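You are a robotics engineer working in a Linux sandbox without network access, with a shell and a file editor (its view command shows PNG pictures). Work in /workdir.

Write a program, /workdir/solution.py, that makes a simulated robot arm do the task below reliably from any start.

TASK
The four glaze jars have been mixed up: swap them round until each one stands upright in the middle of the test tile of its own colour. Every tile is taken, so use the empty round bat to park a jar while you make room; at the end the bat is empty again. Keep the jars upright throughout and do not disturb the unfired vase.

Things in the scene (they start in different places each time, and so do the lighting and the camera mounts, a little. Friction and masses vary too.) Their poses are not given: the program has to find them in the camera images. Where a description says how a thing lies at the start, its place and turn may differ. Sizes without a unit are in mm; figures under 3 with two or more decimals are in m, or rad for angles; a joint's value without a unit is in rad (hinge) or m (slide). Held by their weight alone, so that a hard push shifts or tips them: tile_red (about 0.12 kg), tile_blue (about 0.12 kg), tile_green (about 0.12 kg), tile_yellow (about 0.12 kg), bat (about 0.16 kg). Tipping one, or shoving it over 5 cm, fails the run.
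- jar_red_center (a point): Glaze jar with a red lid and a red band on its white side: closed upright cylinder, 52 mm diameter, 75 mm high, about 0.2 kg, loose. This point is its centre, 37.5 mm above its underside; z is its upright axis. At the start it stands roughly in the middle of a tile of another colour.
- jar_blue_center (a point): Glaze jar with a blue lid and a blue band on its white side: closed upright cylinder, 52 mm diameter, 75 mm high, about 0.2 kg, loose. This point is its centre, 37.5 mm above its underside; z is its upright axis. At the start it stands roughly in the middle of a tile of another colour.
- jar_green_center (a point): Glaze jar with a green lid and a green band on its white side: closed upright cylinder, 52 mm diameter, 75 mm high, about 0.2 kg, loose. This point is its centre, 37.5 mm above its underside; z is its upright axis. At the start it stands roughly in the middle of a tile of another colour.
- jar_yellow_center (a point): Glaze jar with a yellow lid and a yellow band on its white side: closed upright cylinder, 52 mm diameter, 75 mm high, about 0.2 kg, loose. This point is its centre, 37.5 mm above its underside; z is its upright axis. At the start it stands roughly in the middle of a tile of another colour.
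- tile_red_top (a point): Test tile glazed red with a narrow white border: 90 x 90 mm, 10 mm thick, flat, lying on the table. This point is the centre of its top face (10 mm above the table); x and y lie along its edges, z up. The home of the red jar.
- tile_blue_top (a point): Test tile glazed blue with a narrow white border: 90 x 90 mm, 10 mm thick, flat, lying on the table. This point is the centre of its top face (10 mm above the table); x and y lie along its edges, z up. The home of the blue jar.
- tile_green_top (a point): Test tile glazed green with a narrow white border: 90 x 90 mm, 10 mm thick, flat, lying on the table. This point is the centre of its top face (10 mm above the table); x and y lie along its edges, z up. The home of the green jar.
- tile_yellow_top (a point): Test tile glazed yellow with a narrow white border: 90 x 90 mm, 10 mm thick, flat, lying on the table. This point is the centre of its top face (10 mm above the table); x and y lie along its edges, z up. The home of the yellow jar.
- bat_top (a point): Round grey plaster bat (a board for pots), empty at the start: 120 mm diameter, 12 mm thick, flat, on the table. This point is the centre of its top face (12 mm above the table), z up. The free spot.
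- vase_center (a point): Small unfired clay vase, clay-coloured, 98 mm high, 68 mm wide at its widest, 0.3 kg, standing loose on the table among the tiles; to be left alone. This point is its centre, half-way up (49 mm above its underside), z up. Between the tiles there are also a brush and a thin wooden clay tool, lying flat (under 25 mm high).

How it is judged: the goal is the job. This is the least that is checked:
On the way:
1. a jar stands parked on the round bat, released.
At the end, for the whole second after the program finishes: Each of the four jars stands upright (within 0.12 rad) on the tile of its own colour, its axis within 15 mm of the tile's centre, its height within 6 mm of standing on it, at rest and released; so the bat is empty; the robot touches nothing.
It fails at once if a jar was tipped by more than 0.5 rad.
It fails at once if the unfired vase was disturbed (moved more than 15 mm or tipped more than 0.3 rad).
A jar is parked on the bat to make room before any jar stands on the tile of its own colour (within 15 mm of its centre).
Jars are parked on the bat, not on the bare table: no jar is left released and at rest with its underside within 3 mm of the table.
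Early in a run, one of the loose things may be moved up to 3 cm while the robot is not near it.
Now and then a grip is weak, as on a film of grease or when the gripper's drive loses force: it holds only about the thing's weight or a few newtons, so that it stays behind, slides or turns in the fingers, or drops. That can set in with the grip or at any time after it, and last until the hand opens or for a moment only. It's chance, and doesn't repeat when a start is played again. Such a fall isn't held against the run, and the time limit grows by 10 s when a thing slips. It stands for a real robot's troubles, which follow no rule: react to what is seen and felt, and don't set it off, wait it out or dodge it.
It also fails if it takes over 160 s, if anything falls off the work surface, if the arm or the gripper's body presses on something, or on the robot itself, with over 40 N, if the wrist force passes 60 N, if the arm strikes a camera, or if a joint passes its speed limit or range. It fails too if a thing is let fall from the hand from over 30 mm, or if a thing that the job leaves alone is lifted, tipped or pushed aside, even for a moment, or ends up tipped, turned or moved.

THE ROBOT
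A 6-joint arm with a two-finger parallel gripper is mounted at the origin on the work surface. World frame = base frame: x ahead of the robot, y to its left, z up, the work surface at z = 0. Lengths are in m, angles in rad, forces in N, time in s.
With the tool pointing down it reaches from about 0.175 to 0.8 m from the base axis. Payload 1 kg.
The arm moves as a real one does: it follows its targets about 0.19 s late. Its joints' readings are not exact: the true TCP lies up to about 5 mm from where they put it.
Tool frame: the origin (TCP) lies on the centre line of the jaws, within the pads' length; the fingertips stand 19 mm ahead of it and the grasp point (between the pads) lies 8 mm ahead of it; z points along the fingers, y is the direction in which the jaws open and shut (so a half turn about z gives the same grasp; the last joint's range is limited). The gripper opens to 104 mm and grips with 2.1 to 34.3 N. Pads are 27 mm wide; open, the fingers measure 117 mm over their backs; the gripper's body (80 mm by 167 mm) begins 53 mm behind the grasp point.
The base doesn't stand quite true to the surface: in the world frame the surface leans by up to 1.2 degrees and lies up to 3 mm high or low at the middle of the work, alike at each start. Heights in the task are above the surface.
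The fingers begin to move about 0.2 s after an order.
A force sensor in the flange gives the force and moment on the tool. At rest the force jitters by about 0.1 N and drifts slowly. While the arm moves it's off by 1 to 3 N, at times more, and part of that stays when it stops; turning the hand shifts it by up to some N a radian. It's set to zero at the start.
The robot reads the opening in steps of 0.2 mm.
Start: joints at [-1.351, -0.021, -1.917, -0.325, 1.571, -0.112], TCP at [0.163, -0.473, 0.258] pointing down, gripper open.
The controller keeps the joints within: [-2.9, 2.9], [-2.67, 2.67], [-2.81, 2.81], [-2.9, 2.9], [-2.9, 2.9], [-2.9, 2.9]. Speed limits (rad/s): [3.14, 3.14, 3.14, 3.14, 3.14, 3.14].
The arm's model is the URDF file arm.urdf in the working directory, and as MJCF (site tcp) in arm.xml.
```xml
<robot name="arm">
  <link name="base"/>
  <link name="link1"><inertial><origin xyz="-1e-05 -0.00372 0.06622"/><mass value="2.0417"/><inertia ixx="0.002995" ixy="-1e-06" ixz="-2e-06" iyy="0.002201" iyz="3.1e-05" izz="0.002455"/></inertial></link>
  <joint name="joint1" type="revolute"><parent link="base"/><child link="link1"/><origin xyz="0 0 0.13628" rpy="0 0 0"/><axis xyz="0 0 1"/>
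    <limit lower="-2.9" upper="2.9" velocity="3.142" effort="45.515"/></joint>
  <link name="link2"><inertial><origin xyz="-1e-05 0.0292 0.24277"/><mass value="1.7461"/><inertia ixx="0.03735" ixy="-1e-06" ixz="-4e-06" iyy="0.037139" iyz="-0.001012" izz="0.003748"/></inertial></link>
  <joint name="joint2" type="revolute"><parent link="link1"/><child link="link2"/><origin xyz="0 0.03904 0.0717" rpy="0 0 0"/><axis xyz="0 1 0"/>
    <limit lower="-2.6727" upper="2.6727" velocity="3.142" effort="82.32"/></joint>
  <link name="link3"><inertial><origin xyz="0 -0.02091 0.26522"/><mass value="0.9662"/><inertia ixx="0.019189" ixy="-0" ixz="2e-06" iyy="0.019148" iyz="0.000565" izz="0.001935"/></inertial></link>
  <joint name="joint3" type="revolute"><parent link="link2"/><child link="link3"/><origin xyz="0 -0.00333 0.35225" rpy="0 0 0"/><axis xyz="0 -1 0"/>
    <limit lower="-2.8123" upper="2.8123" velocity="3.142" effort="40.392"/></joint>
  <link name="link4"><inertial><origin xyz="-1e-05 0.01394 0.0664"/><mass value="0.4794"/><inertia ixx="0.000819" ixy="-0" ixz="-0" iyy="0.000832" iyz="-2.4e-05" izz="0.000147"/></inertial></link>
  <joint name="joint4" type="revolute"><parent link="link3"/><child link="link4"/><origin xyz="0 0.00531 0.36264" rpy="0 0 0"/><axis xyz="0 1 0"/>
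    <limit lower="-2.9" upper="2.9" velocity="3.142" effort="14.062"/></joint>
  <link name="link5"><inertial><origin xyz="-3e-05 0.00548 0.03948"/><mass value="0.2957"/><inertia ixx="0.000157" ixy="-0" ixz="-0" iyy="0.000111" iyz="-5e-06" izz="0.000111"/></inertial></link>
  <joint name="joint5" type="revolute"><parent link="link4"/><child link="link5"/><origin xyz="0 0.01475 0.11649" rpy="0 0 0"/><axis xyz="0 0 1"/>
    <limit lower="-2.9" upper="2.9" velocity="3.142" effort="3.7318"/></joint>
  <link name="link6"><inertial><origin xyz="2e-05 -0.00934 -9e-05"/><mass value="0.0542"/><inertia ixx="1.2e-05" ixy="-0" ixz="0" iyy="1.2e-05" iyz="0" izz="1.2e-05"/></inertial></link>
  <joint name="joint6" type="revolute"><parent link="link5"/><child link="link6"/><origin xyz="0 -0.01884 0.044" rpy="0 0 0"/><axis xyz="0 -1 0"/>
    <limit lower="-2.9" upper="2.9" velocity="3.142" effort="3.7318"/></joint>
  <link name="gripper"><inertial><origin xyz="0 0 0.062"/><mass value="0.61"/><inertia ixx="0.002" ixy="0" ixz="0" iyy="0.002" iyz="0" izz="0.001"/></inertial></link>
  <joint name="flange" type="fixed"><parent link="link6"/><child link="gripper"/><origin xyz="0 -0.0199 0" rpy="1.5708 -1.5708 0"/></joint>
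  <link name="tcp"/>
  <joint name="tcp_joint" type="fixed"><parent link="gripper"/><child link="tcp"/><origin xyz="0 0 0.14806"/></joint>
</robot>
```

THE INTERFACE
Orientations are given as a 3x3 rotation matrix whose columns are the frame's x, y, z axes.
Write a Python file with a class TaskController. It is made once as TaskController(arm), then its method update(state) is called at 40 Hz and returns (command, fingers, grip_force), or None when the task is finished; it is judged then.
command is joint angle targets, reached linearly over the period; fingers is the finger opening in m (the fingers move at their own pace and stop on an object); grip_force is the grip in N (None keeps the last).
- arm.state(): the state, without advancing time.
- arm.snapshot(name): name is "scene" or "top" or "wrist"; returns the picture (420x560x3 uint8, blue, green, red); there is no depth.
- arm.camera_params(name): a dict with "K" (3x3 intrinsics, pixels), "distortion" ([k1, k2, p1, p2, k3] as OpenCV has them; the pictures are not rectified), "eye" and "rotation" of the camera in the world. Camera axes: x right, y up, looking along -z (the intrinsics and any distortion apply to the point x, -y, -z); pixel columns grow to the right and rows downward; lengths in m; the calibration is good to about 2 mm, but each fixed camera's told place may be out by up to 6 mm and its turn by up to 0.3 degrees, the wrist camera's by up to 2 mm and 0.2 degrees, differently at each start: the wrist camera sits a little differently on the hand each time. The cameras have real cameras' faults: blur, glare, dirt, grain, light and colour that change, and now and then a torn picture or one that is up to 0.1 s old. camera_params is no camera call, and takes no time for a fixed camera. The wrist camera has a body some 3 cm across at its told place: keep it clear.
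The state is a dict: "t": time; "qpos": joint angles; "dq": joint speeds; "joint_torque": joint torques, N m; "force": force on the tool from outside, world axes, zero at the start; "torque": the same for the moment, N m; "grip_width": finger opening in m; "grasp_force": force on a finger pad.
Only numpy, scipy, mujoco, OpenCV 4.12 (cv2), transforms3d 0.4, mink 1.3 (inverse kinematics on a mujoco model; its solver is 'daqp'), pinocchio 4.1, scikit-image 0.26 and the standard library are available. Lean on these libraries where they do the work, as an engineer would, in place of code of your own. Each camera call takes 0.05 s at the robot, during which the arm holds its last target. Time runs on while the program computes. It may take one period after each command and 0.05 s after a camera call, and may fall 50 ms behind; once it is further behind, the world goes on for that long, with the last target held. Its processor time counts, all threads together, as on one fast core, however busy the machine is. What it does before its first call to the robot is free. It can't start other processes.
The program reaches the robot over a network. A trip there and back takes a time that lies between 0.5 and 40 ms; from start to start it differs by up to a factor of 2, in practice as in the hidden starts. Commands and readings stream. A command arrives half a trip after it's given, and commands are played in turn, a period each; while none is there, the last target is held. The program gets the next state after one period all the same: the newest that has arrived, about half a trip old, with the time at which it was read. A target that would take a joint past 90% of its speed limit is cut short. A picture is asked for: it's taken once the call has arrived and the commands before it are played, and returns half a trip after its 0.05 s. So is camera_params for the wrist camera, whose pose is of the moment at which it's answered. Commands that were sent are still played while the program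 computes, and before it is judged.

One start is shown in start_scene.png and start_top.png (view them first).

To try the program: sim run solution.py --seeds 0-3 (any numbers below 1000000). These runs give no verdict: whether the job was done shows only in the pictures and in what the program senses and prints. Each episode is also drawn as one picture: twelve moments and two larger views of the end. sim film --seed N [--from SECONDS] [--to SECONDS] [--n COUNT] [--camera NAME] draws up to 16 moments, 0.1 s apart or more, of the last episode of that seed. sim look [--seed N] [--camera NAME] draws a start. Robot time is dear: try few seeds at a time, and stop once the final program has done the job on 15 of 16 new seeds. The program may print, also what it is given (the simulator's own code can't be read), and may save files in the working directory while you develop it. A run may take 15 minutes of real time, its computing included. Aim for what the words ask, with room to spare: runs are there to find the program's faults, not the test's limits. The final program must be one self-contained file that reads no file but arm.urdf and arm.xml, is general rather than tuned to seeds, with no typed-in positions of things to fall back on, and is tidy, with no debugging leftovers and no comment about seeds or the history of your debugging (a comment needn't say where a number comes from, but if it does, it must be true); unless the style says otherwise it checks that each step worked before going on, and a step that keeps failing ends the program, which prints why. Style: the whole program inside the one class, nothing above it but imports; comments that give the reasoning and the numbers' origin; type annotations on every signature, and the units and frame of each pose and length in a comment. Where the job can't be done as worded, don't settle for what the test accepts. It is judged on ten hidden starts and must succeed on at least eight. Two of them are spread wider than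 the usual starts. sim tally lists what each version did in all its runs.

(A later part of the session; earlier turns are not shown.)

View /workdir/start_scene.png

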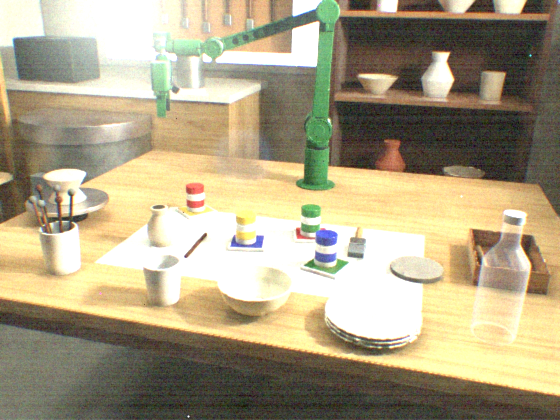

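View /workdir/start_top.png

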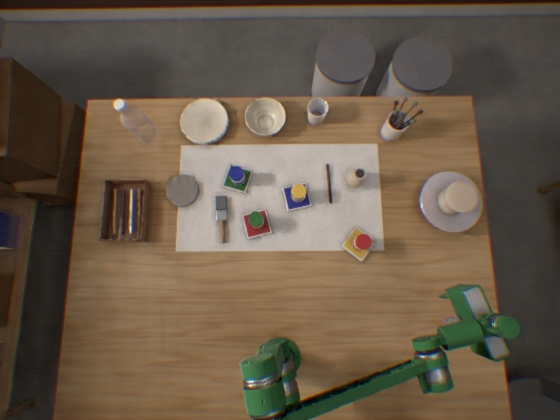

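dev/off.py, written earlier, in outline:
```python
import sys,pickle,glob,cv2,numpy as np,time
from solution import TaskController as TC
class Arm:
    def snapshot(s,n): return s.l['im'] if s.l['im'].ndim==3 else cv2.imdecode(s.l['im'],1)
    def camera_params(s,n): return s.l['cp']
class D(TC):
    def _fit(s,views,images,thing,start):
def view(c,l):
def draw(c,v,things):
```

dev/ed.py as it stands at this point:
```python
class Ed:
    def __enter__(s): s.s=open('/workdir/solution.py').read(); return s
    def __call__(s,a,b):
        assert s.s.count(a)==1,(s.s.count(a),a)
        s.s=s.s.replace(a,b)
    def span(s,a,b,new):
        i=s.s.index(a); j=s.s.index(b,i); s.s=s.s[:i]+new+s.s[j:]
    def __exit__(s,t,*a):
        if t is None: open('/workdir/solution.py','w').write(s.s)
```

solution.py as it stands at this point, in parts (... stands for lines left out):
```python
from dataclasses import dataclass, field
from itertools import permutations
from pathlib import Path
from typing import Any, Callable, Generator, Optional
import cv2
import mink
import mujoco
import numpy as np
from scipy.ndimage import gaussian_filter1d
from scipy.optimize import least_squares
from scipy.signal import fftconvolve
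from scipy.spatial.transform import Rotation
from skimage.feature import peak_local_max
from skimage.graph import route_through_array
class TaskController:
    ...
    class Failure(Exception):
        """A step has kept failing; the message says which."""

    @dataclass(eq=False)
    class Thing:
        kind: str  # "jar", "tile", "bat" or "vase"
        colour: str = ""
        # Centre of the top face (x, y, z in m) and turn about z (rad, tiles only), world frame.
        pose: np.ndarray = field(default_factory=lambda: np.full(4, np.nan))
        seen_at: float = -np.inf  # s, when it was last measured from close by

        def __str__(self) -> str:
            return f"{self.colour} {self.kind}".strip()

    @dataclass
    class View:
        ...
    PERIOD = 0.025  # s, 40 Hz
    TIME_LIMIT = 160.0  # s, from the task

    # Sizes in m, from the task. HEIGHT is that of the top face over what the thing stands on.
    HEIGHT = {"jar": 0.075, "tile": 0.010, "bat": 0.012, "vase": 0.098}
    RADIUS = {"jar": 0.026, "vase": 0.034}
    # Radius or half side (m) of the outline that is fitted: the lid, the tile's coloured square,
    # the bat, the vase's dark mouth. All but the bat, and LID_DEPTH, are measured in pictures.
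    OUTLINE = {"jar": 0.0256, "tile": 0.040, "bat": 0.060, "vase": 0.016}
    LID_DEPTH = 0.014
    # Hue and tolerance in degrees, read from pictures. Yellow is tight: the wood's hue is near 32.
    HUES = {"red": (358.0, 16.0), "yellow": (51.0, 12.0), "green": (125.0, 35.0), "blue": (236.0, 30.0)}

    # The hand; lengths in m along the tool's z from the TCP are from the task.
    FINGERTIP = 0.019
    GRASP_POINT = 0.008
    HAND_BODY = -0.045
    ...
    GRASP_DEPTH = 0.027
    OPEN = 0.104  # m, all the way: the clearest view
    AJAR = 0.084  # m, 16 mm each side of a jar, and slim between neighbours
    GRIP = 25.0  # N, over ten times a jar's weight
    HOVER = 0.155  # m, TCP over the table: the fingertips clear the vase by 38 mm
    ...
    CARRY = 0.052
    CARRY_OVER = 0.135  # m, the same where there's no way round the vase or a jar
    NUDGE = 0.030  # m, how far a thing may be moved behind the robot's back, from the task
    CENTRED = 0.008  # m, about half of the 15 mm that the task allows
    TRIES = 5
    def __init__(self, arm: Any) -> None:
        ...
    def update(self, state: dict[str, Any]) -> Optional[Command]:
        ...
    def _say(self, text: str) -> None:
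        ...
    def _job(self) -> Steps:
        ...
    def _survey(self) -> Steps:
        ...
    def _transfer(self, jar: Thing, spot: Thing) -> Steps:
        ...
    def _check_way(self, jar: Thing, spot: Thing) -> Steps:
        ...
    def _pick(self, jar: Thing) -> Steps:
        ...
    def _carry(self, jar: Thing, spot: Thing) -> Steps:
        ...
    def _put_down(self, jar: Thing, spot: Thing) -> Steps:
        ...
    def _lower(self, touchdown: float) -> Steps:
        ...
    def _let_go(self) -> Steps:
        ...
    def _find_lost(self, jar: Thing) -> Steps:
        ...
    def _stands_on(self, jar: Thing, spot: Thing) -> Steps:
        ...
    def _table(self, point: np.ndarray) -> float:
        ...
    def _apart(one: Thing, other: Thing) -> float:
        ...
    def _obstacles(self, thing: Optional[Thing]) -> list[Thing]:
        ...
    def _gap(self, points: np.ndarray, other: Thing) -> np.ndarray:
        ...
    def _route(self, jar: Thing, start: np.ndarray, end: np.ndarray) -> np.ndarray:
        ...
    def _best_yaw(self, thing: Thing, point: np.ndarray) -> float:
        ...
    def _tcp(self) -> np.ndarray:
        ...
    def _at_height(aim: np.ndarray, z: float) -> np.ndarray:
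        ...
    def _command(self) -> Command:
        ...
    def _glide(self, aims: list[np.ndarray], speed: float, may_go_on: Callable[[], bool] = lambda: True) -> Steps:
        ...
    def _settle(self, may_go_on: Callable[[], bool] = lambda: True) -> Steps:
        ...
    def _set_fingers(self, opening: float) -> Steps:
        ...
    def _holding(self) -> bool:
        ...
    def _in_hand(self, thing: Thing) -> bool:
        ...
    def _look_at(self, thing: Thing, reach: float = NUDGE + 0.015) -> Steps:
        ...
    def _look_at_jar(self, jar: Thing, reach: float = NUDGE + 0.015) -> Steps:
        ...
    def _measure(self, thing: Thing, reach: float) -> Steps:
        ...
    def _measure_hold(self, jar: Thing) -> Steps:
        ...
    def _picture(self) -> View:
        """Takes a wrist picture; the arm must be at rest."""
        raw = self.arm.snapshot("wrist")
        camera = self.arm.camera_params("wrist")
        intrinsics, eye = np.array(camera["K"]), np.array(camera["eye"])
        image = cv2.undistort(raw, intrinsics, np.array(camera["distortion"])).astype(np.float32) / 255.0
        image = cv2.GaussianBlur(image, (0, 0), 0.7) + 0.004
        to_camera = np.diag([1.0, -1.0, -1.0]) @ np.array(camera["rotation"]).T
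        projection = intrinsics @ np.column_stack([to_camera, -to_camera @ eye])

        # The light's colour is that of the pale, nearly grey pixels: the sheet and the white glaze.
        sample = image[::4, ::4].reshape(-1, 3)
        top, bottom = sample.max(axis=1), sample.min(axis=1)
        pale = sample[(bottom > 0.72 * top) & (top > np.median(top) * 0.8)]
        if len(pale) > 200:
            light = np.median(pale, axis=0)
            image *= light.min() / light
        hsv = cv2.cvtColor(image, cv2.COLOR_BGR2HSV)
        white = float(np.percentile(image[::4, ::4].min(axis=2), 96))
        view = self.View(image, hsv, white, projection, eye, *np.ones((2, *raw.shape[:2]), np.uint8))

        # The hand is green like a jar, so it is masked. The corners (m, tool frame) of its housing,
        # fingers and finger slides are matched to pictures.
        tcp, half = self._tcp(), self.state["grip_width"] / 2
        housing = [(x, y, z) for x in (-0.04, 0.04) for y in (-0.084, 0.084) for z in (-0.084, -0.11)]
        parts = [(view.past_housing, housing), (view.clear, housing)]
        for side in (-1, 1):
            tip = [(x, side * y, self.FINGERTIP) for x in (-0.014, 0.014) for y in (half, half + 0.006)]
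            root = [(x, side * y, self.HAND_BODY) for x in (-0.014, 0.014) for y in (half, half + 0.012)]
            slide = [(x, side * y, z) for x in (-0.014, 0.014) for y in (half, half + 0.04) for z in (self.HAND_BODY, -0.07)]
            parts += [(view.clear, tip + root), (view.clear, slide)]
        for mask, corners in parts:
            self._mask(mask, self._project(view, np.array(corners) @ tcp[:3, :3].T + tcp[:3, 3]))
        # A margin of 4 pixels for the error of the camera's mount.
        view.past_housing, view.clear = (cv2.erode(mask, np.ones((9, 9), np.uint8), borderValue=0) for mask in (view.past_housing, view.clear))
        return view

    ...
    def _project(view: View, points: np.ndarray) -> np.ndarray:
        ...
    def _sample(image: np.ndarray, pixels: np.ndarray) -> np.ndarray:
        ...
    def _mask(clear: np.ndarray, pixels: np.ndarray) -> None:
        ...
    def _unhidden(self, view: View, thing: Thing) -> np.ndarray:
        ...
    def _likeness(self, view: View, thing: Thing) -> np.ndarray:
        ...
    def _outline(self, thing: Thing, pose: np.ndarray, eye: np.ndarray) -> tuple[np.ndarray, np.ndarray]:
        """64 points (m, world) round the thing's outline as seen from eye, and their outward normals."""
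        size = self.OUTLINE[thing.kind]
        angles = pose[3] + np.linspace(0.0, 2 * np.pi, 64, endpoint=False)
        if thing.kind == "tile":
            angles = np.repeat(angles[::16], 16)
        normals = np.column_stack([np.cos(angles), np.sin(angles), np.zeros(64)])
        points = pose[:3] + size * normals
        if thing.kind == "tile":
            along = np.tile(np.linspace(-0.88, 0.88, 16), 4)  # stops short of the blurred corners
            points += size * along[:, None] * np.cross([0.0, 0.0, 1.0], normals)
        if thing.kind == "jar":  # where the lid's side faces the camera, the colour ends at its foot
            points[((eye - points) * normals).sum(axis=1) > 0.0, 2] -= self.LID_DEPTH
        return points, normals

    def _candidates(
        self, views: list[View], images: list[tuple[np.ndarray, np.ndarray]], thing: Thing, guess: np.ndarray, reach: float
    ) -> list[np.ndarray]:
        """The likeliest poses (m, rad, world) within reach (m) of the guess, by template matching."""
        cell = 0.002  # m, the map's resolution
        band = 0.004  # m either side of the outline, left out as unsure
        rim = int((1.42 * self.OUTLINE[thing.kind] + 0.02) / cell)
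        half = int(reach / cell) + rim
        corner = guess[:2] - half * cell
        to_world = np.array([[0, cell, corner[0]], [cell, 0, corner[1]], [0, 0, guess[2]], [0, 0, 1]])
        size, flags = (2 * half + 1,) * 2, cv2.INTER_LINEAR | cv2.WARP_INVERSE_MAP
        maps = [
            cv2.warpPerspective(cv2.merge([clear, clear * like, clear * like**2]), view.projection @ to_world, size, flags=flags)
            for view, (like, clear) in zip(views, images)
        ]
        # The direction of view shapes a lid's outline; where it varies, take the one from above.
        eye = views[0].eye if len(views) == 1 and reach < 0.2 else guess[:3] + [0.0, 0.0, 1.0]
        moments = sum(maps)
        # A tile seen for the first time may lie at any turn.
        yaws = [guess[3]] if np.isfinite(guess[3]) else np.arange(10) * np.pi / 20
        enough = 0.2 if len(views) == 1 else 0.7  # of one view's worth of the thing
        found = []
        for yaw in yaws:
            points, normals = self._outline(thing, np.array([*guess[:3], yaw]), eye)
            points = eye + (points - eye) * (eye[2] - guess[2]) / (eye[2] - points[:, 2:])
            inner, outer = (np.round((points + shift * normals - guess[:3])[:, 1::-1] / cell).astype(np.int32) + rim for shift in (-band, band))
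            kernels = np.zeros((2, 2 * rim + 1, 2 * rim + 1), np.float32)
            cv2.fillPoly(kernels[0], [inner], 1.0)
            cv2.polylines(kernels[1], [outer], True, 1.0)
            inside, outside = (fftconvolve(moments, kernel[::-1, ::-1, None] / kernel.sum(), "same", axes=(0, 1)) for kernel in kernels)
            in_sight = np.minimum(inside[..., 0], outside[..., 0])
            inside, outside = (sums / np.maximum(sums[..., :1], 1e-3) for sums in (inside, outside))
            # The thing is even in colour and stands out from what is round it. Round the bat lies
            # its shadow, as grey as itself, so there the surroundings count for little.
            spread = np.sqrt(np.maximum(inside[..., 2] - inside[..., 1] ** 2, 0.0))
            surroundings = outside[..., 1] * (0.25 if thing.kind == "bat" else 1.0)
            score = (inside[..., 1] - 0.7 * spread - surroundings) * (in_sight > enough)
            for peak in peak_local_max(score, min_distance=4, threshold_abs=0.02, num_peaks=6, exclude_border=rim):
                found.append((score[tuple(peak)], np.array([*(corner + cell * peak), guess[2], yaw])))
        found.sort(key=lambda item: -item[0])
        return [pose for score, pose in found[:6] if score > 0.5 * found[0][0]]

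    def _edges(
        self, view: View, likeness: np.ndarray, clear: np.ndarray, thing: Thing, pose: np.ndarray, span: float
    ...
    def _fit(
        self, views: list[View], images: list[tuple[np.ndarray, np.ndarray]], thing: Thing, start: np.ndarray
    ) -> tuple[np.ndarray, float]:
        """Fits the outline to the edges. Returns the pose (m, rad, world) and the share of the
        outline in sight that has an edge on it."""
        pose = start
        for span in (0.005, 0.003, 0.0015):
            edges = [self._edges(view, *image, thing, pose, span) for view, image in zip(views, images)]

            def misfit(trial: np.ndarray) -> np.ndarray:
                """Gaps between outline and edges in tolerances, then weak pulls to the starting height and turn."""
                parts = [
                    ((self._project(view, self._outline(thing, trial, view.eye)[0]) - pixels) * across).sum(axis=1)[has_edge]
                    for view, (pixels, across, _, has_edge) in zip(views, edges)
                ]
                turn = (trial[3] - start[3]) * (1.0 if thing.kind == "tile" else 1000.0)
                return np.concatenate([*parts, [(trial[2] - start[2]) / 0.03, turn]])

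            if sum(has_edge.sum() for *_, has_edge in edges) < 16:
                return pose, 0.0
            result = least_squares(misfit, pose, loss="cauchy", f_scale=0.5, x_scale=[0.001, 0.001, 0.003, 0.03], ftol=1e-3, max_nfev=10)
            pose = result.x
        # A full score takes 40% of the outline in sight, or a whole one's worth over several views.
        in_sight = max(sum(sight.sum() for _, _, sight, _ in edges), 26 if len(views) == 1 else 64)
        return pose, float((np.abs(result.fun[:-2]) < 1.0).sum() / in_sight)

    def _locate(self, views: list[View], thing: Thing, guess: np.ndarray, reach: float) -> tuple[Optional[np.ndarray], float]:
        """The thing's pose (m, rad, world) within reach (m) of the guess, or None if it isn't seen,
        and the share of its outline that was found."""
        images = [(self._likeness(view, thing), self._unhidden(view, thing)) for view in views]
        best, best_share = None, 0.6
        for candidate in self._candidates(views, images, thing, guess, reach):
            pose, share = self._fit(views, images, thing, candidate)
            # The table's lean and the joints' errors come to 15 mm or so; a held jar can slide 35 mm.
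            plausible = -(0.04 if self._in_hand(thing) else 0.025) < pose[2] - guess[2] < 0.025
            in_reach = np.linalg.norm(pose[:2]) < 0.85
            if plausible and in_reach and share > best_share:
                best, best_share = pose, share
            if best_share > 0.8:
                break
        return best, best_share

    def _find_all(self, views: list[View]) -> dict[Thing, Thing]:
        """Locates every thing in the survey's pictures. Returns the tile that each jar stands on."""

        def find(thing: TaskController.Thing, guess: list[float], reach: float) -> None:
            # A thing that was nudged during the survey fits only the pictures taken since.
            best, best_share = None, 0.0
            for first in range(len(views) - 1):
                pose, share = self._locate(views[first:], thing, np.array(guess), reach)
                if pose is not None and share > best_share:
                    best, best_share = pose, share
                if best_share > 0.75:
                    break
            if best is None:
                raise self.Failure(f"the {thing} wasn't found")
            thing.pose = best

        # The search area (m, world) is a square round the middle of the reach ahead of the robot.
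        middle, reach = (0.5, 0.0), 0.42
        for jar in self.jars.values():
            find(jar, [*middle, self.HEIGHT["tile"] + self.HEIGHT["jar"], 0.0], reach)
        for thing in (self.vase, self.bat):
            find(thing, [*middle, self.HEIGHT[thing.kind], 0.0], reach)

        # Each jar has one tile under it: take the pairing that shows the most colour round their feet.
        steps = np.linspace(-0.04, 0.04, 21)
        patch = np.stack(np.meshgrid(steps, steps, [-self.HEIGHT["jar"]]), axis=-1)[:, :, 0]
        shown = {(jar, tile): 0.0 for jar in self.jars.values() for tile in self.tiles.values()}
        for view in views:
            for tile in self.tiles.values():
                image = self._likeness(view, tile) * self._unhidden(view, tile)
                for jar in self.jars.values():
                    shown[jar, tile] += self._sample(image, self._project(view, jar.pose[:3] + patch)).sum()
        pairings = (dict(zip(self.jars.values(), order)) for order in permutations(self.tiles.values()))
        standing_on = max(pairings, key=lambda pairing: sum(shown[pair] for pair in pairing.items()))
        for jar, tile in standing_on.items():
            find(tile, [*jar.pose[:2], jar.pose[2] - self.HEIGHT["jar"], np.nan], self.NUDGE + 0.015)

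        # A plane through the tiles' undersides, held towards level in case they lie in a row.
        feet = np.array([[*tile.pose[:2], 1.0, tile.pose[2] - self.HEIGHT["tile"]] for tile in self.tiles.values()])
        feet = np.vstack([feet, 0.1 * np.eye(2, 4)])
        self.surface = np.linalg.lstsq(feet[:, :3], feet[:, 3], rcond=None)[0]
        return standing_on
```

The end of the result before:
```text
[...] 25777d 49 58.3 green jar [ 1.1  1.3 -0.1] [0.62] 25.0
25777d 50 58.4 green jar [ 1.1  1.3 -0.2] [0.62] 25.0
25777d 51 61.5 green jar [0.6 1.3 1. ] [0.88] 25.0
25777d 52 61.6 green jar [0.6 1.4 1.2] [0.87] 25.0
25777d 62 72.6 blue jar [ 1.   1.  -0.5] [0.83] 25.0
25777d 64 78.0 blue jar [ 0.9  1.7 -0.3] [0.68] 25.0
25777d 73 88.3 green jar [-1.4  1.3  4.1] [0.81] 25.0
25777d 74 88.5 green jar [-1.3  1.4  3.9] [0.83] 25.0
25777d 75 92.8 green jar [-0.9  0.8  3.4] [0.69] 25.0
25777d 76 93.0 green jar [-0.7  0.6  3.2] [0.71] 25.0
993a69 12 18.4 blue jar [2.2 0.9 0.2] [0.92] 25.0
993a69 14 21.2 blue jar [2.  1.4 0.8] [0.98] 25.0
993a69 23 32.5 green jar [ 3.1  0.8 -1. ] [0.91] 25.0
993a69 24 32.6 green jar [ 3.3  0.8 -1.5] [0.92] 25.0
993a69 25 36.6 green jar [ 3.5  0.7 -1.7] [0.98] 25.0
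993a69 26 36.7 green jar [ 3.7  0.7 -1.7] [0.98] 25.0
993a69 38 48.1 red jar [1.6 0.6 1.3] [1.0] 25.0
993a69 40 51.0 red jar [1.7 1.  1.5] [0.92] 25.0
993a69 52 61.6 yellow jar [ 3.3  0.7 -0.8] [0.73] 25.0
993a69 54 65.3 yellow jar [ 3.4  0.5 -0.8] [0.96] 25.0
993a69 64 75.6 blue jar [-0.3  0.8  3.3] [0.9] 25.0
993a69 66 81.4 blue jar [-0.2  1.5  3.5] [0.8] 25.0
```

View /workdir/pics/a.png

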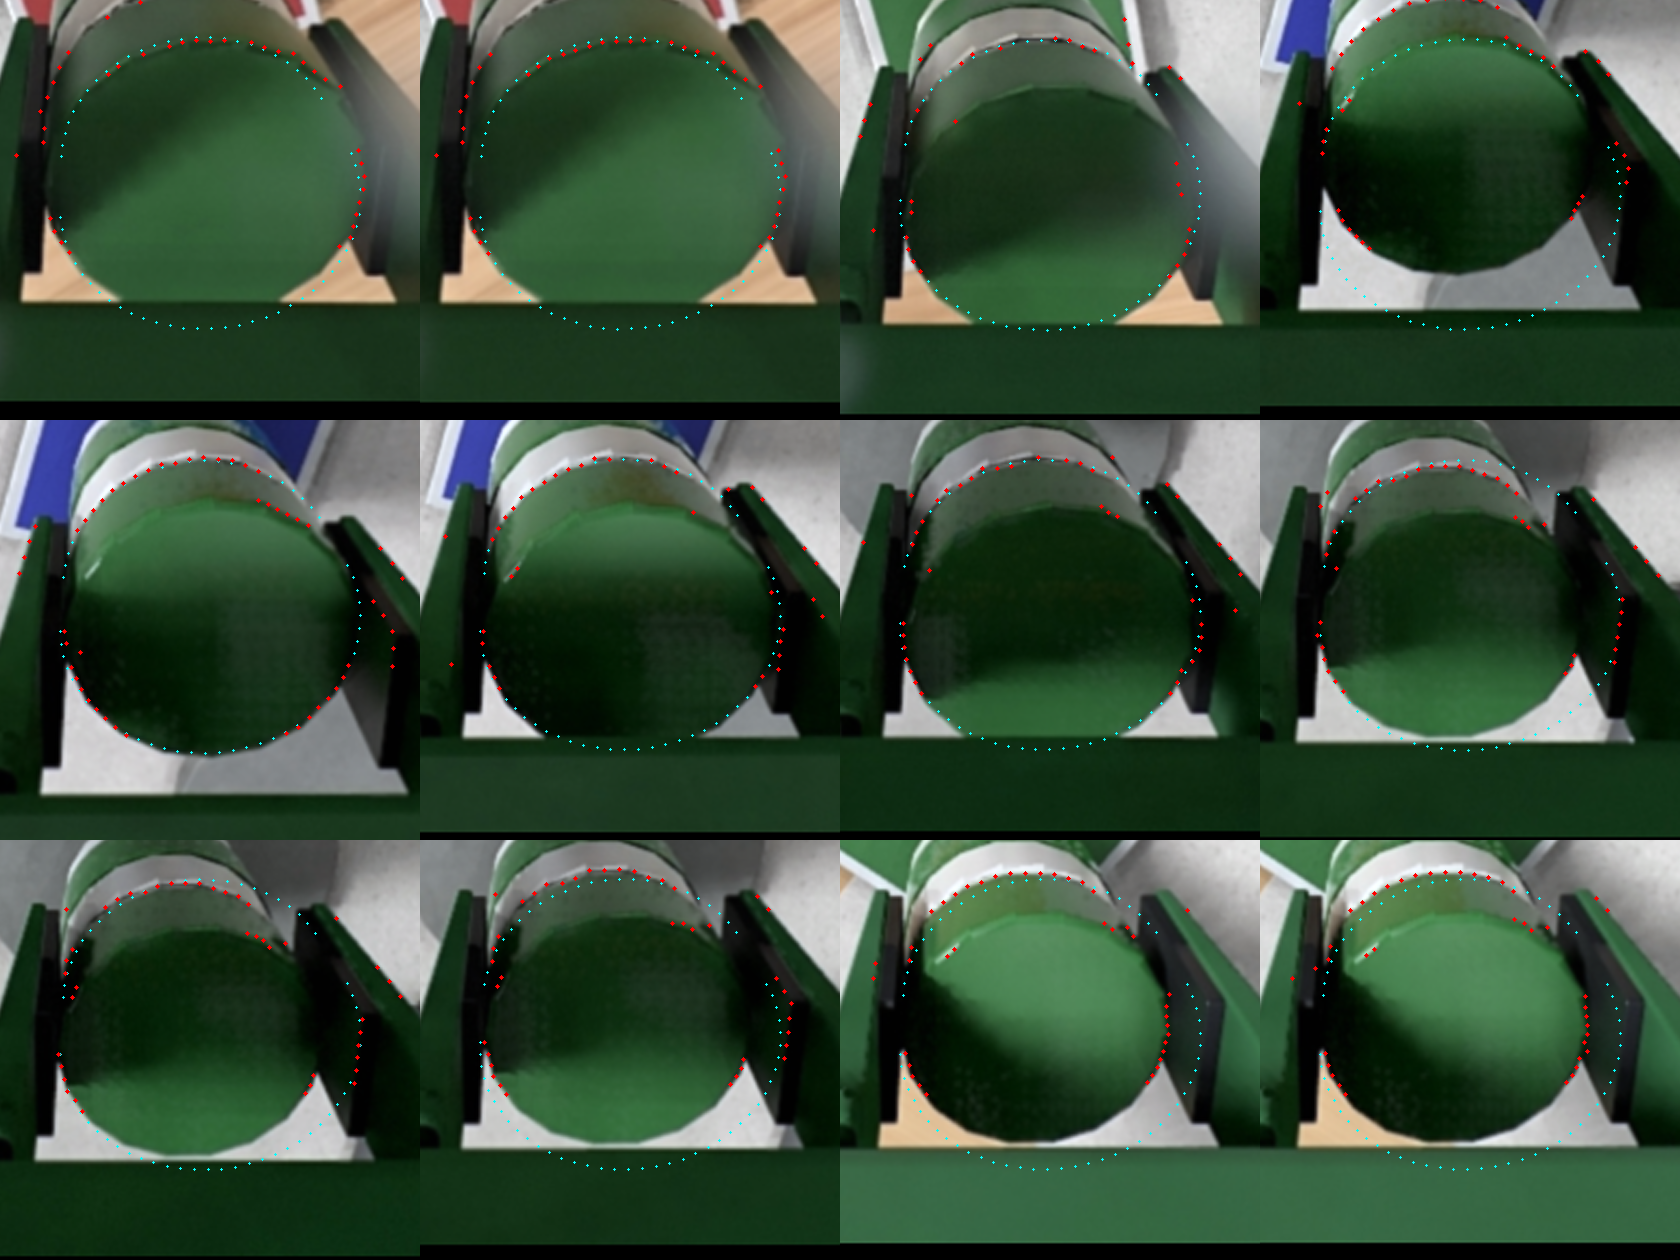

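```bash
cd /workdir; cat > dev/t5.py <<'E'
from off import *
import matplotlib; matplotlib.use('Agg'); import matplotlib.pyplot as P
E
python3 dev/t5.py; cat > dev/t5.py <<'E'
from off import *
for f in ['636567','60231c','25777d','993a69']:
    log,tr,said=pickle.load(open('data/r_%s.pkl'%f,'rb'))
    print(f)
    last=None
    for l in log:
        for n,g,r,p,sh,_ in l['loc']:
            if p is not None and ('tile' in n or n=='bat') and (n!=last or n=='bat'): print('  ',round(l['st']['t'],1),n,p[:3],sh); last=n
        if l['st']['t']>50: break
    for a,b in zip(tr,tr[1:]):
        if a[3]==0 and b[3]>0: print('   release',round(b[0]['t'],1),b[2], 'support z',round(b[2][2]-.056,4))
log,tr,said=pickle.load(open('data/r_60231c.pkl','rb'))
for st,aim,tcp,fi in tr[::3]:
    if 15.5<st['t']<20.5 or 29<st['t']<32.7: print(round(st['t'],2),aim[2].round(4),tcp[2].round(4),st['force'].round(1),st['grip_width'].__round__(4),round(st['grasp_force'],1))
E
python3 dev/t5.py
```

```text
636567
   8.4 bat [0.443  0.1688 0.0134] [0.76]
   8.4 green tile [ 0.4576 -0.103   0.0105] [0.8, 0.8, 0.8]
   8.4 blue tile [ 0.5972 -0.2984  0.0039] [0.79, 0.8, 0.78]
   8.4 red tile [ 0.3973 -0.3001  0.0084] [0.81]
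   8.4 yellow tile [0.5995 0.2905 0.0132] [0.79, 0.79, 0.8]
   12.2 bat [0.4461 0.165  0.0213] [0.98]
   12.3 bat [0.4462 0.1655 0.0213] [0.98]
   14.3 yellow tile [0.5974 0.2901 0.0092] [1.0]
   20.7 bat [0.4448 0.1656 0.0184] [1.0]
   20.8 bat [0.4449 0.1657 0.0184] [1.0]
   29.0 blue tile [ 0.5987 -0.2963  0.0064] [1.0]
   37.0 yellow tile [0.5973 0.2901 0.0086] [1.0]
   release 23.6 [0.4441 0.1653 0.0676] support z 0.0116
   release 39.5 [0.5949 0.288  0.0658] support z 0.0098
   release 53.8 [ 0.6002 -0.2983  0.0688] support z 0.0128
   release 67.3 [0.4436 0.1643 0.0701] support z 0.0141
   release 78.8 [ 0.3975 -0.301   0.0634] support z 0.0074
   release 89.5 [ 0.4548 -0.1029  0.0645] support z 0.0085
   release 103.8 [ 0.3988 -0.3037  0.0701] support z 0.0141
60231c
   8.4 bat [0.5492 0.0959 0.0154] [0.76, 0.37]
   8.4 yellow tile [ 0.5322 -0.1769  0.0062] [0.87]
   8.4 red tile [ 0.6443 -0.046   0.01  ] [0.84]
   8.4 blue tile [0.6743 0.1955 0.0128] [0.82]
   8.4 green tile [0.4538 0.3503 0.0154] [0.95]
   12.2 bat [0.5566 0.0893 0.0214] [0.95]
   12.3 bat [0.5563 0.0894 0.0208] [0.97]
   14.3 blue tile [0.6729 0.194  0.0073] [1.0]
   28.7 bat [0.5567 0.0881 0.0231] [0.82]
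   28.8 bat [0.5567 0.0881 0.0229] [0.88]
   35.9 green tile [0.4508 0.3473 0.0093] [1.0]
   42.9 blue tile [0.6729 0.1936 0.0073] [1.0]
   release 20.2 [0.6752 0.1977 0.0762] support z 0.0202
   release 31.7 [0.5536 0.0885 0.069 ] support z 0.013
   release 45.3 [0.6719 0.1926 0.0635] support z 0.0075
   release 55.9 [0.561  0.0906 0.0823] support z 0.0263
   release 65.8 [0.4507 0.3472 0.0787] support z 0.0227
   release 80.0 [0.5542 0.0881 0.0705] support z 0.0145
   release 93.0 [ 0.6418 -0.0474  0.0616] support z 0.0056
   release 106.0 [ 0.5373 -0.177   0.0765] support z 0.0205
25777d
   8.5 bat [ 0.6926 -0.0699  0.0063] [0.63, 0.24, 0.27]
   8.5 bat [ 0.6962 -0.0736 -0.0008] [0.63, 0.39, 0.27]
   8.5 bat [ 0.694  -0.0719  0.0025] [0.68, 0.46]
   8.5 bat [ 0.6928 -0.0703  0.0049] [0.66]
   8.5 yellow tile [0.5379 0.0059 0.0103] [0.91]
   8.5 red tile [0.6633 0.1424 0.0131] [0.82]
   8.5 blue tile [ 0.5399 -0.3643  0.0043] [0.81]
   8.5 green tile [0.5283 0.2573 0.0141] [0.83]
   13.2 bat [ 0.7023 -0.064   0.0178] [0.91]
   13.3 bat [ 0.7026 -0.0638  0.018 ] [0.95]
   15.3 yellow tile [0.5367 0.0055 0.0083] [1.0]
   21.5 bat [ 0.702  -0.0634  0.0135] [1.0]
   21.6 bat [ 0.7021 -0.0632  0.0136] [0.98]
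   28.1 red tile [0.6619 0.1426 0.0091] [1.0]
   34.5 yellow tile [0.5364 0.0053 0.0088] [1.0]
   47.0 red tile [0.6619 0.1425 0.0089] [1.0]
   release 24.1 [ 0.701  -0.0626  0.0676] support z 0.0116
   release 36.9 [0.5364 0.0069 0.0653] support z 0.0093
   release 49.5 [0.6636 0.1436 0.0692] support z 0.0132
   release 64.4 [ 0.7012 -0.0623  0.066 ] support z 0.01
   release 80.5 [ 0.5402 -0.3618  0.0625] support z 0.0065
   release 95.5 [0.5265 0.2569 0.07  ] support z 0.014
993a69
   8.3 bat [0.5765 0.3325 0.0129] [0.6, 0.93]
   8.3 yellow tile [0.5442 0.086  0.0099] [0.8]
   8.3 blue tile [ 0.3621 -0.3545  0.0097] [0.96]
   8.3 red tile [ 0.5306 -0.1645  0.0095] [0.86]
   8.3 green tile [0.344  0.3043 0.0135] [0.82]
   12.4 bat [0.5781 0.331  0.0189] [1.0]
   12.5 bat [0.5782 0.3309 0.0191] [1.0]
   14.6 green tile [0.3413 0.301  0.01  ] [1.0]
   21.3 bat [0.5775 0.3315 0.0151] [0.98]
   21.4 bat [0.5775 0.3315 0.0153] [0.98]
   28.8 red tile [ 0.5306 -0.1644  0.0057] [1.0]
   36.9 green tile [0.3414 0.301  0.0103] [1.0]
   44.3 yellow tile [0.5434 0.0859 0.0086] [1.0]
   release 23.9 [0.5757 0.332  0.0688] support z 0.0128
   release 39.3 [0.3385 0.2994 0.0656] support z 0.0096
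   release 53.4 [ 0.5297 -0.1628  0.0658] support z 0.0098
   release 67.9 [0.5399 0.0857 0.0642] support z 0.0082
   release 83.9 [ 0.3639 -0.3534  0.0667] support z 0.0107
15.51 0.1071 0.1423 [ 1.  -1.7  0.6] 0.084 0.0
15.58 0.0961 0.1317 [ 1.5 -2.2  0.7] 0.084 0.0
15.66 0.0852 0.1207 [ 1.  -2.1  0.1] 0.084 0.0
15.73 0.0747 0.1098 [ 0.1 -2.3  1.3] 0.084 0.0
15.81 0.067 0.0989 [ 1.2 -2.8 -0.7] 0.084 0.0
15.88 0.0637 0.0881 [ 1.2 -2.8 -0.5] 0.084 0.0
15.96 0.0633 0.0782 [ 1.1 -2.2 -0.1] 0.084 0.0
16.03 0.0633 0.0708 [ 1.6 -2.2 -0.5] 0.084 0.0
16.11 0.0633 0.0668 [ 1.2 -2.7 -0.3] 0.084 0.0
16.18 0.0633 0.065 [ 0.7 -2.8 -0.1] 0.084 0.0
16.26 0.0633 0.0643 [ 1.1 -2.5 -0.2] 0.084 0.0
16.33 0.0633 0.064 [ 1.7 -2.4 -0.3] 0.084 0.0
16.41 0.0633 0.0638 [ 1.2 -2.1 -0.4] 0.084 0.0
16.48 0.0633 0.0636 [ 1.3 -1.8 -0.2] 0.084 0.0
16.56 0.0633 0.0635 [ 1.1 -2.   0. ] 0.084 0.0
16.63 0.0633 0.0634 [ 1.5 -2.3 -0.1] 0.0794 0.0
16.71 0.0633 0.0634 [ 1.1 -2.   0. ] 0.0619 0.0
16.78 0.0633 0.0634 [ 0.8 -2.1  0.4] 0.0516 25.0
16.86 0.0633 0.0634 [ 0.7 -2.2  1.1] 0.0516 24.9
16.93 0.0646 0.0634 [ 1.5 -2.2  0.9] 0.0516 25.0
17.01 0.0694 0.0634 [ 1.  -2.6  0.9] 0.0518 12.8
17.08 0.0764 0.0634 [ 1.  -2.3  0.6] 0.0518 12.4
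17.16 0.0836 0.0634 [ 0.7 -2.  -0.8] 0.0518 12.4
17.23 0.0908 0.066 [ 1.4 -2.4 -1. ] 0.0518 12.4
17.31 0.098 0.0717 [ 0.2 -2.3 -2.6] 0.0518 12.4
17.38 0.105 0.0788 [ 1.5 -2.7 -2.2] 0.0516 25.0
17.46 0.1098 0.0861 [ 1.2 -2.5 -3.4] 0.0516 25.0
17.53 0.1111 0.0942 [ 0.8 -2.1 -2.4] 0.0516 25.0
17.61 0.1111 0.1015 [ 0.5 -2.5 -3.4] 0.0516 25.0
17.68 0.1111 0.1066 [ 0.2 -2.  -2.5] 0.0516 25.0
17.76 0.1111 0.109 [ 0.8 -2.7 -3.1] 0.0516 25.0
17.83 0.1111 0.1098 [ 1.3 -1.5 -2.9] 0.0516 25.0
17.91 0.1111 0.1102 [ 1.2 -2.6 -3.2] 0.0516 25.0
18.09 0.1111 0.1107 [ 0.8 -2.4 -3. ] 0.0516 25.0
18.49 0.1111 0.1111 [ 0.9 -2.4 -3.1] 0.0516 25.0
18.57 0.1098 0.1111 [ 0.7 -2.4 -3.1] 0.0516 25.0
18.64 0.1052 0.1111 [ 0.7 -2.4 -3.2] 0.0516 25.0
18.72 0.0984 0.1111 [ 0.6 -2.5 -3.1] 0.0516 25.0
18.79 0.0916 0.1115 [ 0.5 -2.4 -2. ] 0.0516 25.0
18.87 0.0859 0.1089 [ 1.1 -1.8 -2.3] 0.0516 25.0
18.94 0.0836 0.1024 [ 0.7 -2.5 -2.3] 0.0516 25.0
19.02 0.0834 0.095 [ 1.3 -2.5 -2.9] 0.0516 25.0
19.09 0.0834 0.0893 [ 1.5 -2.  -3.1] 0.0516 25.0
19.17 0.0834 0.0861 [ 0.5 -2.3 -3. ] 0.0516 25.0
19.24 0.0834 0.0849 [ 0.7 -2.1 -2.1] 0.0516 25.0
19.32 0.0834 0.0844 [ 0.8 -1.9 -1.8] 0.0516 25.0
19.39 0.0834 0.0841 [ 1.  -2.1 -2.2] 0.0516 25.0
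19.47 0.0824 0.0839 [ 0.8 -2.4 -2. ] 0.0516 25.0
19.54 0.0814 0.0837 [ 0.6 -2.4 -2. ] 0.0516 25.0
19.62 0.0803 0.0834 [ 0.9 -2.2 -2.2] 0.0516 25.0
19.69 0.0793 0.0825 [ 1.4 -2.2 -2.3] 0.0516 25.0
19.77 0.0782 0.0816 [ 0.5 -2.3 -2.3] 0.0516 25.0
19.84 0.0772 0.0805 [ 0.4 -2.3 -1.8] 0.0516 25.0
19.92 0.0762 0.0795 [ 0.5 -2.7 -2.5] 0.0516 25.0
19.99 0.0751 0.0785 [ 0.7 -2.8 -2.5] 0.0516 25.0
20.07 0.0741 0.0774 [ 0.7 -1.9 -2.6] 0.0516 25.0
20.14 0.0731 0.0764 [ 1.3 -2.  -2.4] 0.0516 25.0
20.22 0.0762 0.0762 [ 0.3 -2.8  0.9] 0.0516 25.0
20.29 0.0762 0.0762 [-0.3 -2.5  2.6] 0.0516 25.0
20.37 0.0762 0.0762 [-0.4 -2.7  3.1] 0.0516 25.0
20.44 0.0762 0.0762 [-0.1 -2.3  3.6] 0.0516 25.0
29.03 0.1092 0.1092 [ 0.1 -1.4 -2.6] 0.0516 25.0
29.11 0.1092 0.1092 [ 0.4 -1.4 -2.4] 0.0516 25.0
29.18 0.1092 0.1092 [ 0.2 -1.8 -2.7] 0.0516 25.0
29.26 0.109 0.1092 [ 0.4 -1.4 -2.4] 0.0516 25.0
29.33 0.1065 0.1092 [-0.  -1.8 -2.8] 0.0516 25.0
29.41 0.1004 0.1091 [ 0.1 -1.7 -2. ] 0.0516 25.0
29.48 0.0932 0.1088 [-0.2 -1.6 -2.4] 0.0516 25.0
29.56 0.0882 0.1072 [ 0.3 -1.3 -1.7] 0.0516 25.0
29.63 0.0868 0.102 [-0.2 -2.3 -2.4] 0.0516 25.0
29.71 0.0868 0.0958 [-0.3 -2.2 -3.5] 0.0516 25.0
29.78 0.0868 0.0912 [-0.2 -1.7 -2.9] 0.0516 25.0
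29.86 0.0868 0.0888 [ 0.2 -1.5 -2.7] 0.0516 25.0
29.93 0.0868 0.0879 [ 0.1 -1.7 -2. ] 0.0516 25.0
30.01 0.0868 0.0874 [-0.2 -1.7 -1.9] 0.0516 25.0
30.08 0.0867 0.0872 [-0.2 -1.7 -2.3] 0.0516 25.0
30.16 0.0857 0.0871 [ 0.  -1.8 -2.3] 0.0516 25.0
30.23 0.0847 0.0869 [ 0.3 -2.3 -2.4] 0.0516 25.0
30.31 0.0837 0.0866 [ 0.6 -1.8 -1.8] 0.0516 25.0
30.38 0.0826 0.0858 [ 0.2 -2.1 -2.3] 0.0516 25.0
30.46 0.0816 0.0849 [ 0.4 -1.7 -2. ] 0.0516 25.0
30.53 0.0805 0.0839 [ 0.6 -1.3 -2.2] 0.0516 25.0
30.61 0.0795 0.0828 [-0.1 -2.  -2.6] 0.0516 25.0
30.68 0.0785 0.0818 [-0.4 -1.6 -2.3] 0.0516 25.0
30.76 0.0774 0.0808 [ 0.2 -1.4 -2.2] 0.0516 25.0
30.83 0.0764 0.0798 [ 0.9 -1.8 -1.9] 0.0516 25.0
30.91 0.0754 0.0787 [ 0.  -1.6 -1.8] 0.0516 25.0
30.98 0.0743 0.0777 [ 0.4 -1.4 -1.5] 0.0516 25.0
31.06 0.0733 0.0767 [ 0.1 -1.4 -1.8] 0.0516 25.0
31.13 0.0722 0.0756 [ 0.1 -0.9 -2.1] 0.0516 25.0
31.21 0.0712 0.0746 [ 0.3 -1.6 -2.6] 0.0516 25.0
31.28 0.0702 0.0735 [-0.  -1.6 -3. ] 0.0516 25.0
31.36 0.0691 0.0725 [ 0.6 -1.3 -2.7] 0.0516 25.0
31.43 0.0688 0.0715 [ 0.6 -1.8 -2.6] 0.0516 25.0
31.51 0.0688 0.0704 [-0.2 -2.3 -2.9] 0.0516 25.0
31.58 0.0688 0.0696 [-0.8 -1.6 -2.7] 0.0516 25.0
31.66 0.0688 0.0691 [-0.4 -1.3 -2.4] 0.0516 25.0
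31.73 0.069 0.069 [-0.3 -1.4 -2.3] 0.0516 25.0
31.81 0.069 0.0689 [ 0.  -1.5 -2.3] 0.0516 25.0
31.88 0.069 0.0689 [ 0.1 -1.5 -2.3] 0.0516 25.0
31.96 0.069 0.069 [-0.2 -1.7 -0.4] 0.0526 0.0
32.03 0.069 0.0691 [ 0.4 -1.7 -1.5] 0.0673 0.0
32.11 0.069 0.0691 [-0.4 -1.8 -0.6] 0.0804 0.0
32.18 0.069 0.0691 [ 0.  -2.1 -0.7] 0.0833 0.0
32.26 0.069 0.0691 [-0.  -2.3 -0.4] 0.0838 0.0
32.33 0.0691 0.0691 [ 0.3 -2.1 -0.1] 0.084 0.0
32.41 0.0703 0.0691 [-0.2 -2.1 -0.2] 0.084 0.0
32.48 0.0747 0.069 [-0.1 -2.  -0.3] 0.084 0.0
32.56 0.0834 0.0688 [-0.4 -2.2 -0. ] 0.084 0.0
32.63 0.0959 0.0702 [-0.2 -1.5 -0.5] 0.084 0.0
Traceback (most recent call last):
  File "/workdir/dev/t5.py", line 2, in <module>
    import matplotlib; matplotlib.use('Agg'); import matplotlib.pyplot as P
    ^^^^^^^^^^^^^^^^^
ModuleNotFoundError: No module named 'matplotlib'
```

```bash
cd /workdir; cat > dev/ev.py <<'E'
from off import *
import multiprocessing as mp
def go(f):
    c=D(Arm()); c.verbose=False; T={str(t):t for t in allthings(c)}; out=[]
    log=pickle.load(open(f,'rb'))[0]; tz={}
    for l in log:
        for n,g,r,p,sh,_ in l['loc']:
            if 'tile' in n and p is not None and len(l['loc'])==1: tz[n]=p
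    for i,l in enumerate(log):
        if len(l['loc'])!=1 or l['loc'][0][2]>.2: continue
        n,g,r,p,sh,poses=l['loc'][0]
        for k in T: T[k].pose=poses[k].copy()
        v=view(c,l); t0=time.process_time(); p,sh=c._locate([v],T[n],g,r); dt=time.process_time()-t0
        held=l['st']['grip_width']<.06
        kind=T[n].kind+('_held' if held else ''); e=np.full(3,np.nan)
        if p is not None:
            if kind=='jar_held': e=c._tcp()[:3,:3].T@(p-g)[:3]
            elif kind=='jar':
                u=min(tz.values(),key=lambda q:np.linalg.norm(q[:2]-p[:2]))
                if np.linalg.norm(u[:2]-p[:2])<.03: e=p[:3]-u[:3]-[0,0,.075]
            elif 'bat' in kind: e=p[:3]-[*p[:2],.011]
        out.append((f[5:13],i,n,kind,p is not None,sh,e*1000,dt))
    return out
if __name__=='__main__':
    R=sum(mp.Pool(4).map(go,sorted(glob.glob('data/[xr]_*.pkl'))),[])
    for k in sorted({r[3] for r in R}):
        S=[r for r in R if r[3]==k]; e=np.array([r[6] for r in S]); sh=[r[5] for r in S if r[4]]
        print(k,len(S),'miss',sum(not r[4] for r in S),'share',np.percentile(sh,[0,5,50]).round(2),'dt',np.mean([r[7] for r in S]).round(3), *(['z',np.nanpercentile(e[:,2],[0,5,50,95,100]).round(1)] if np.isfinite(e).any() else []))
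    for r in R:
        if not r[4] or (r[3]=='jar_held' and (abs(r[6][2])>5 or abs(r[6][0]-2)>4)) or (r[3]=='jar' and abs(r[6][2])>4): print(*r[:4],round(r[5],2),r[6].round(1))
E
python3 dev/ev.py 2>&1 | head -7; cd dev;  python3 - <<'E'
from ed import Ed
with Ed() as r:
    r("""        # Centre of the top face (x, y, z in m) and turn about z (rad, tiles only), world frame.
""","""        # Centre of the top face (x, y, z in m, world), then for a tile its turn about z (rad), and
        # for a jar how far down the lid its colour is seen to reach (m).
""")
    r("""        # A tile seen for the first time may lie at any turn.
        yaws = [guess[3]] if np.isfinite(guess[3]) else np.arange(10) * np.pi / 20
""","""        variants = [guess[3]]
        if np.isnan(guess[3]):  # a tile seen for the first time may lie at any turn
            variants = list(np.arange(10) * np.pi / 20)
        if thing.kind == "jar" and reach < 0.2:  # a lid's glossy side may show its colour or mirror another
            variants = [self.LID_DEPTH, 0.0]
""")
    r("for yaw in yaws:\n            points","for variant in variants:\n            points")
    r("np.array([*guess[:3], yaw])","np.array([*guess[:3], variant])")
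    r("guess[2], yaw])))","guess[2], variant])))")
    r("""        angles = pose[3] + np.linspace(0.0, 2 * np.pi, 64, endpoint=False)
        if thing.kind == "tile":
            angles = np.repeat(angles[::16], 16)""","""        angles = np.linspace(0.0, 2 * np.pi, 64, endpoint=False)
        if thing.kind == "tile":
            angles = pose[3] + np.repeat(angles[::16], 16)""")
    r("""the colour ends at its foot
            points[((eye - points) * normals).sum(axis=1) > 0.0, 2] -= self.LID_DEPTH""","""the outline runs lower
            points[((eye - points) * normals).sum(axis=1) > 0.0, 2] -= pose[3]""")
    r.span("                turn = (trial[3]","            if sum(has_edge",'''                return np.concatenate([*parts, [(trial[2] - start[2]) / 0.03]])

''')
    r("then weak pulls to the starting height and turn.\"\"\"\n","then a weak pull to the starting height.\"\"\"\n                trial = np.concatenate([free, start[len(free):]])\n")
    r("def misfit(trial:","def misfit(free:")
    r("        pose = start\n","        pose = start.copy()\n        scales = [0.001, 0.001, 0.003, 0.03][: 4 if thing.kind == \"tile\" else 3]  # only a tile's turn is fitted\n")
    r("""least_squares(misfit, pose, loss="cauchy", f_scale=0.5, x_scale=[0.001, 0.001, 0.003, 0.03], ftol=1e-3, max_nfev=10)
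            pose = result.x""","""least_squares(misfit, pose[: len(scales)], loss="cauchy", f_scale=0.5, x_scale=scales, ftol=1e-3, max_nfev=10)
            pose[: len(scales)] = result.x""")
    r("float((np.abs(result.fun[:-2]) < 1.0).sum() / in_sight)","float(np.exp(-result.fun[:-1] ** 2).sum() / in_sight)")
    r("""            if best_share > 0.8:
                break
        return best""","""            if best_share > 0.8 and thing.kind != "jar":  # a lid's two outlines always compete
                break
        return best""")
    r("""self.HEIGHT["tile"] + self.HEIGHT["jar"], 0.0], reach)""","""self.HEIGHT["tile"] + self.HEIGHT["jar"], self.LID_DEPTH], reach)""")
    r("0.7) + 0.004","0.7) + 0.015  # the offset keeps black free of colour")
    r('"bat": 0.060,','"bat": 0.0615,')
    r("""the bat, the vase's dark mouth. All but the bat, and LID_DEPTH, are measured in pictures.""","""the bat with its dark side, the vase's mouth. These and LID_DEPTH are measured in pictures.""")
E
cd ..; python3 dev/ev.py
```

```text
bat 8 miss 0 share [0.92 0.93 0.97] dt 0.024 z [ 6.6  6.7  8.9 10.5 10.6]
bat_held 18 miss 0 share [0.85 0.87 0.99] dt 0.021 z [-5.  -4.8  4.3 14.7 23.1]
jar 174 miss 0 share [0.69 0.81 0.92] dt 0.02 z [-15.  -11.2   0.1   1.    1.3]
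jar_held 186 miss 10 share [0.6  0.66 0.9 ] dt 0.02 z [-11.7  -4.9  -1.4   6.3  13.2]
tile 118 miss 0 share [1. 1. 1.] dt 0.024
tile_held 48 miss 0 share [1. 1. 1.] dt 0.024
r_60231c 7 green jar jar 0.84 [-0.4  2.1 -6.9]
bat 8 miss 0 share [0.78 0.78 0.78] dt 0.024 z [0.2 0.2 2.4 3.9 3.9]
bat_held 18 miss 0 share [0.74 0.74 0.88] dt 0.022 z [-10.7 -10.6  -1.    6.6   7.6]
jar 174 miss 0 share [0.68 0.78 0.9 ] dt 0.035 z [-3.8 -2.7 -0.1  1.   1.3]
jar_held 186 miss 15 share [0.61 0.69 0.84] dt 0.035 z [-11.6  -4.5  -1.5   5.8  16.1]
tile 118 miss 0 share [0.99 0.99 1.  ] dt 0.025
tile_held 48 miss 0 share [0.99 1.   1.  ] dt 0.025
r_60231c 11 green jar jar_held 0.6 [nan nan nan]
r_60231c 12 green jar jar_held 0.6 [nan nan nan]
r_60231c 13 green jar jar_held 0.6 [nan nan nan]
r_60231c 14 green jar jar_held 0.6 [nan nan nan]
r_60231c 43 green jar jar_held 0.6 [nan nan nan]
r_60231c 44 green jar jar_held 0.6 [nan nan nan]
r_60231c 45 green jar jar_held 0.6 [nan nan nan]
r_60231c 48 green jar jar_held 0.6 [nan nan nan]
r_60231c 49 green jar jar_held 0.6 [nan nan nan]
r_60231c 50 green jar jar_held 0.6 [nan nan nan]
r_60231c 51 green jar jar_held 0.6 [nan nan nan]
r_60231c 52 green jar jar_held 0.6 [nan nan nan]
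r_60231c 53 green jar jar_held 0.6 [nan nan nan]
r_60231c 54 green jar jar_held 0.82 [-4.7 -1.  13. ]
r_60231c 55 green jar jar_held 0.84 [-4.6 -1.1 12.9]
r_60231c 91 yellow jar jar_held 0.91 [-8.   0.4 16.1]
r_60231c 92 yellow jar jar_held 0.6 [nan nan nan]
r_60231c 93 yellow jar jar_held 0.6 [nan nan nan]
r_60231c 94 yellow jar jar_held 0.84 [-5.3 -0.6 13.1]
r_636567 35 blue jar jar_held 0.74 [-1.2 -0.2  5.4]
r_636567 37 blue jar jar_held 0.74 [-1.5 -1.9  5.7]
r_636567 38 blue jar jar_held 0.87 [-4.7  0.7  8.2]
r_636567 79 red jar jar_held 0.77 [-1.7 -0.4  6.3]
r_636567 80 red jar jar_held 0.76 [-1.8 -0.2  6.3]
r_636567 81 red jar jar_held 0.81 [-0.9 -1.7  5.3]
r_636567 82 red jar jar_held 0.82 [-1.2 -3.   5.8]
r_993a69 65 blue jar jar_held 0.9 [-3.4  1.9  5.8]
r_993a69 66 blue jar jar_held 0.91 [-3.6  2.2  6.1]
x_4a5134 19 green jar jar_held 0.82 [-7.6  1.6 -9.9]
x_4a5134 20 green jar jar_held 0.82 [ -7.6   1.6 -10.3]
x_4a5134 21 green jar jar_held 0.82 [ -7.4   1.6 -11. ]
x_4a5134 22 green jar jar_held 0.82 [ -7.1   1.5 -11.6]
x_4a5134 23 green jar jar_held 0.66 [-10.7   3.2  -3.1]
x_4a5134 24 green jar jar_held 0.66 [-10.2   2.9  -3.9]
x_4a5134 25 green jar jar_held 0.7 [-9.1  2.1 -6. ]
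x_4a5134 26 green jar jar_held 0.65 [-10.    2.7  -4.1]
```

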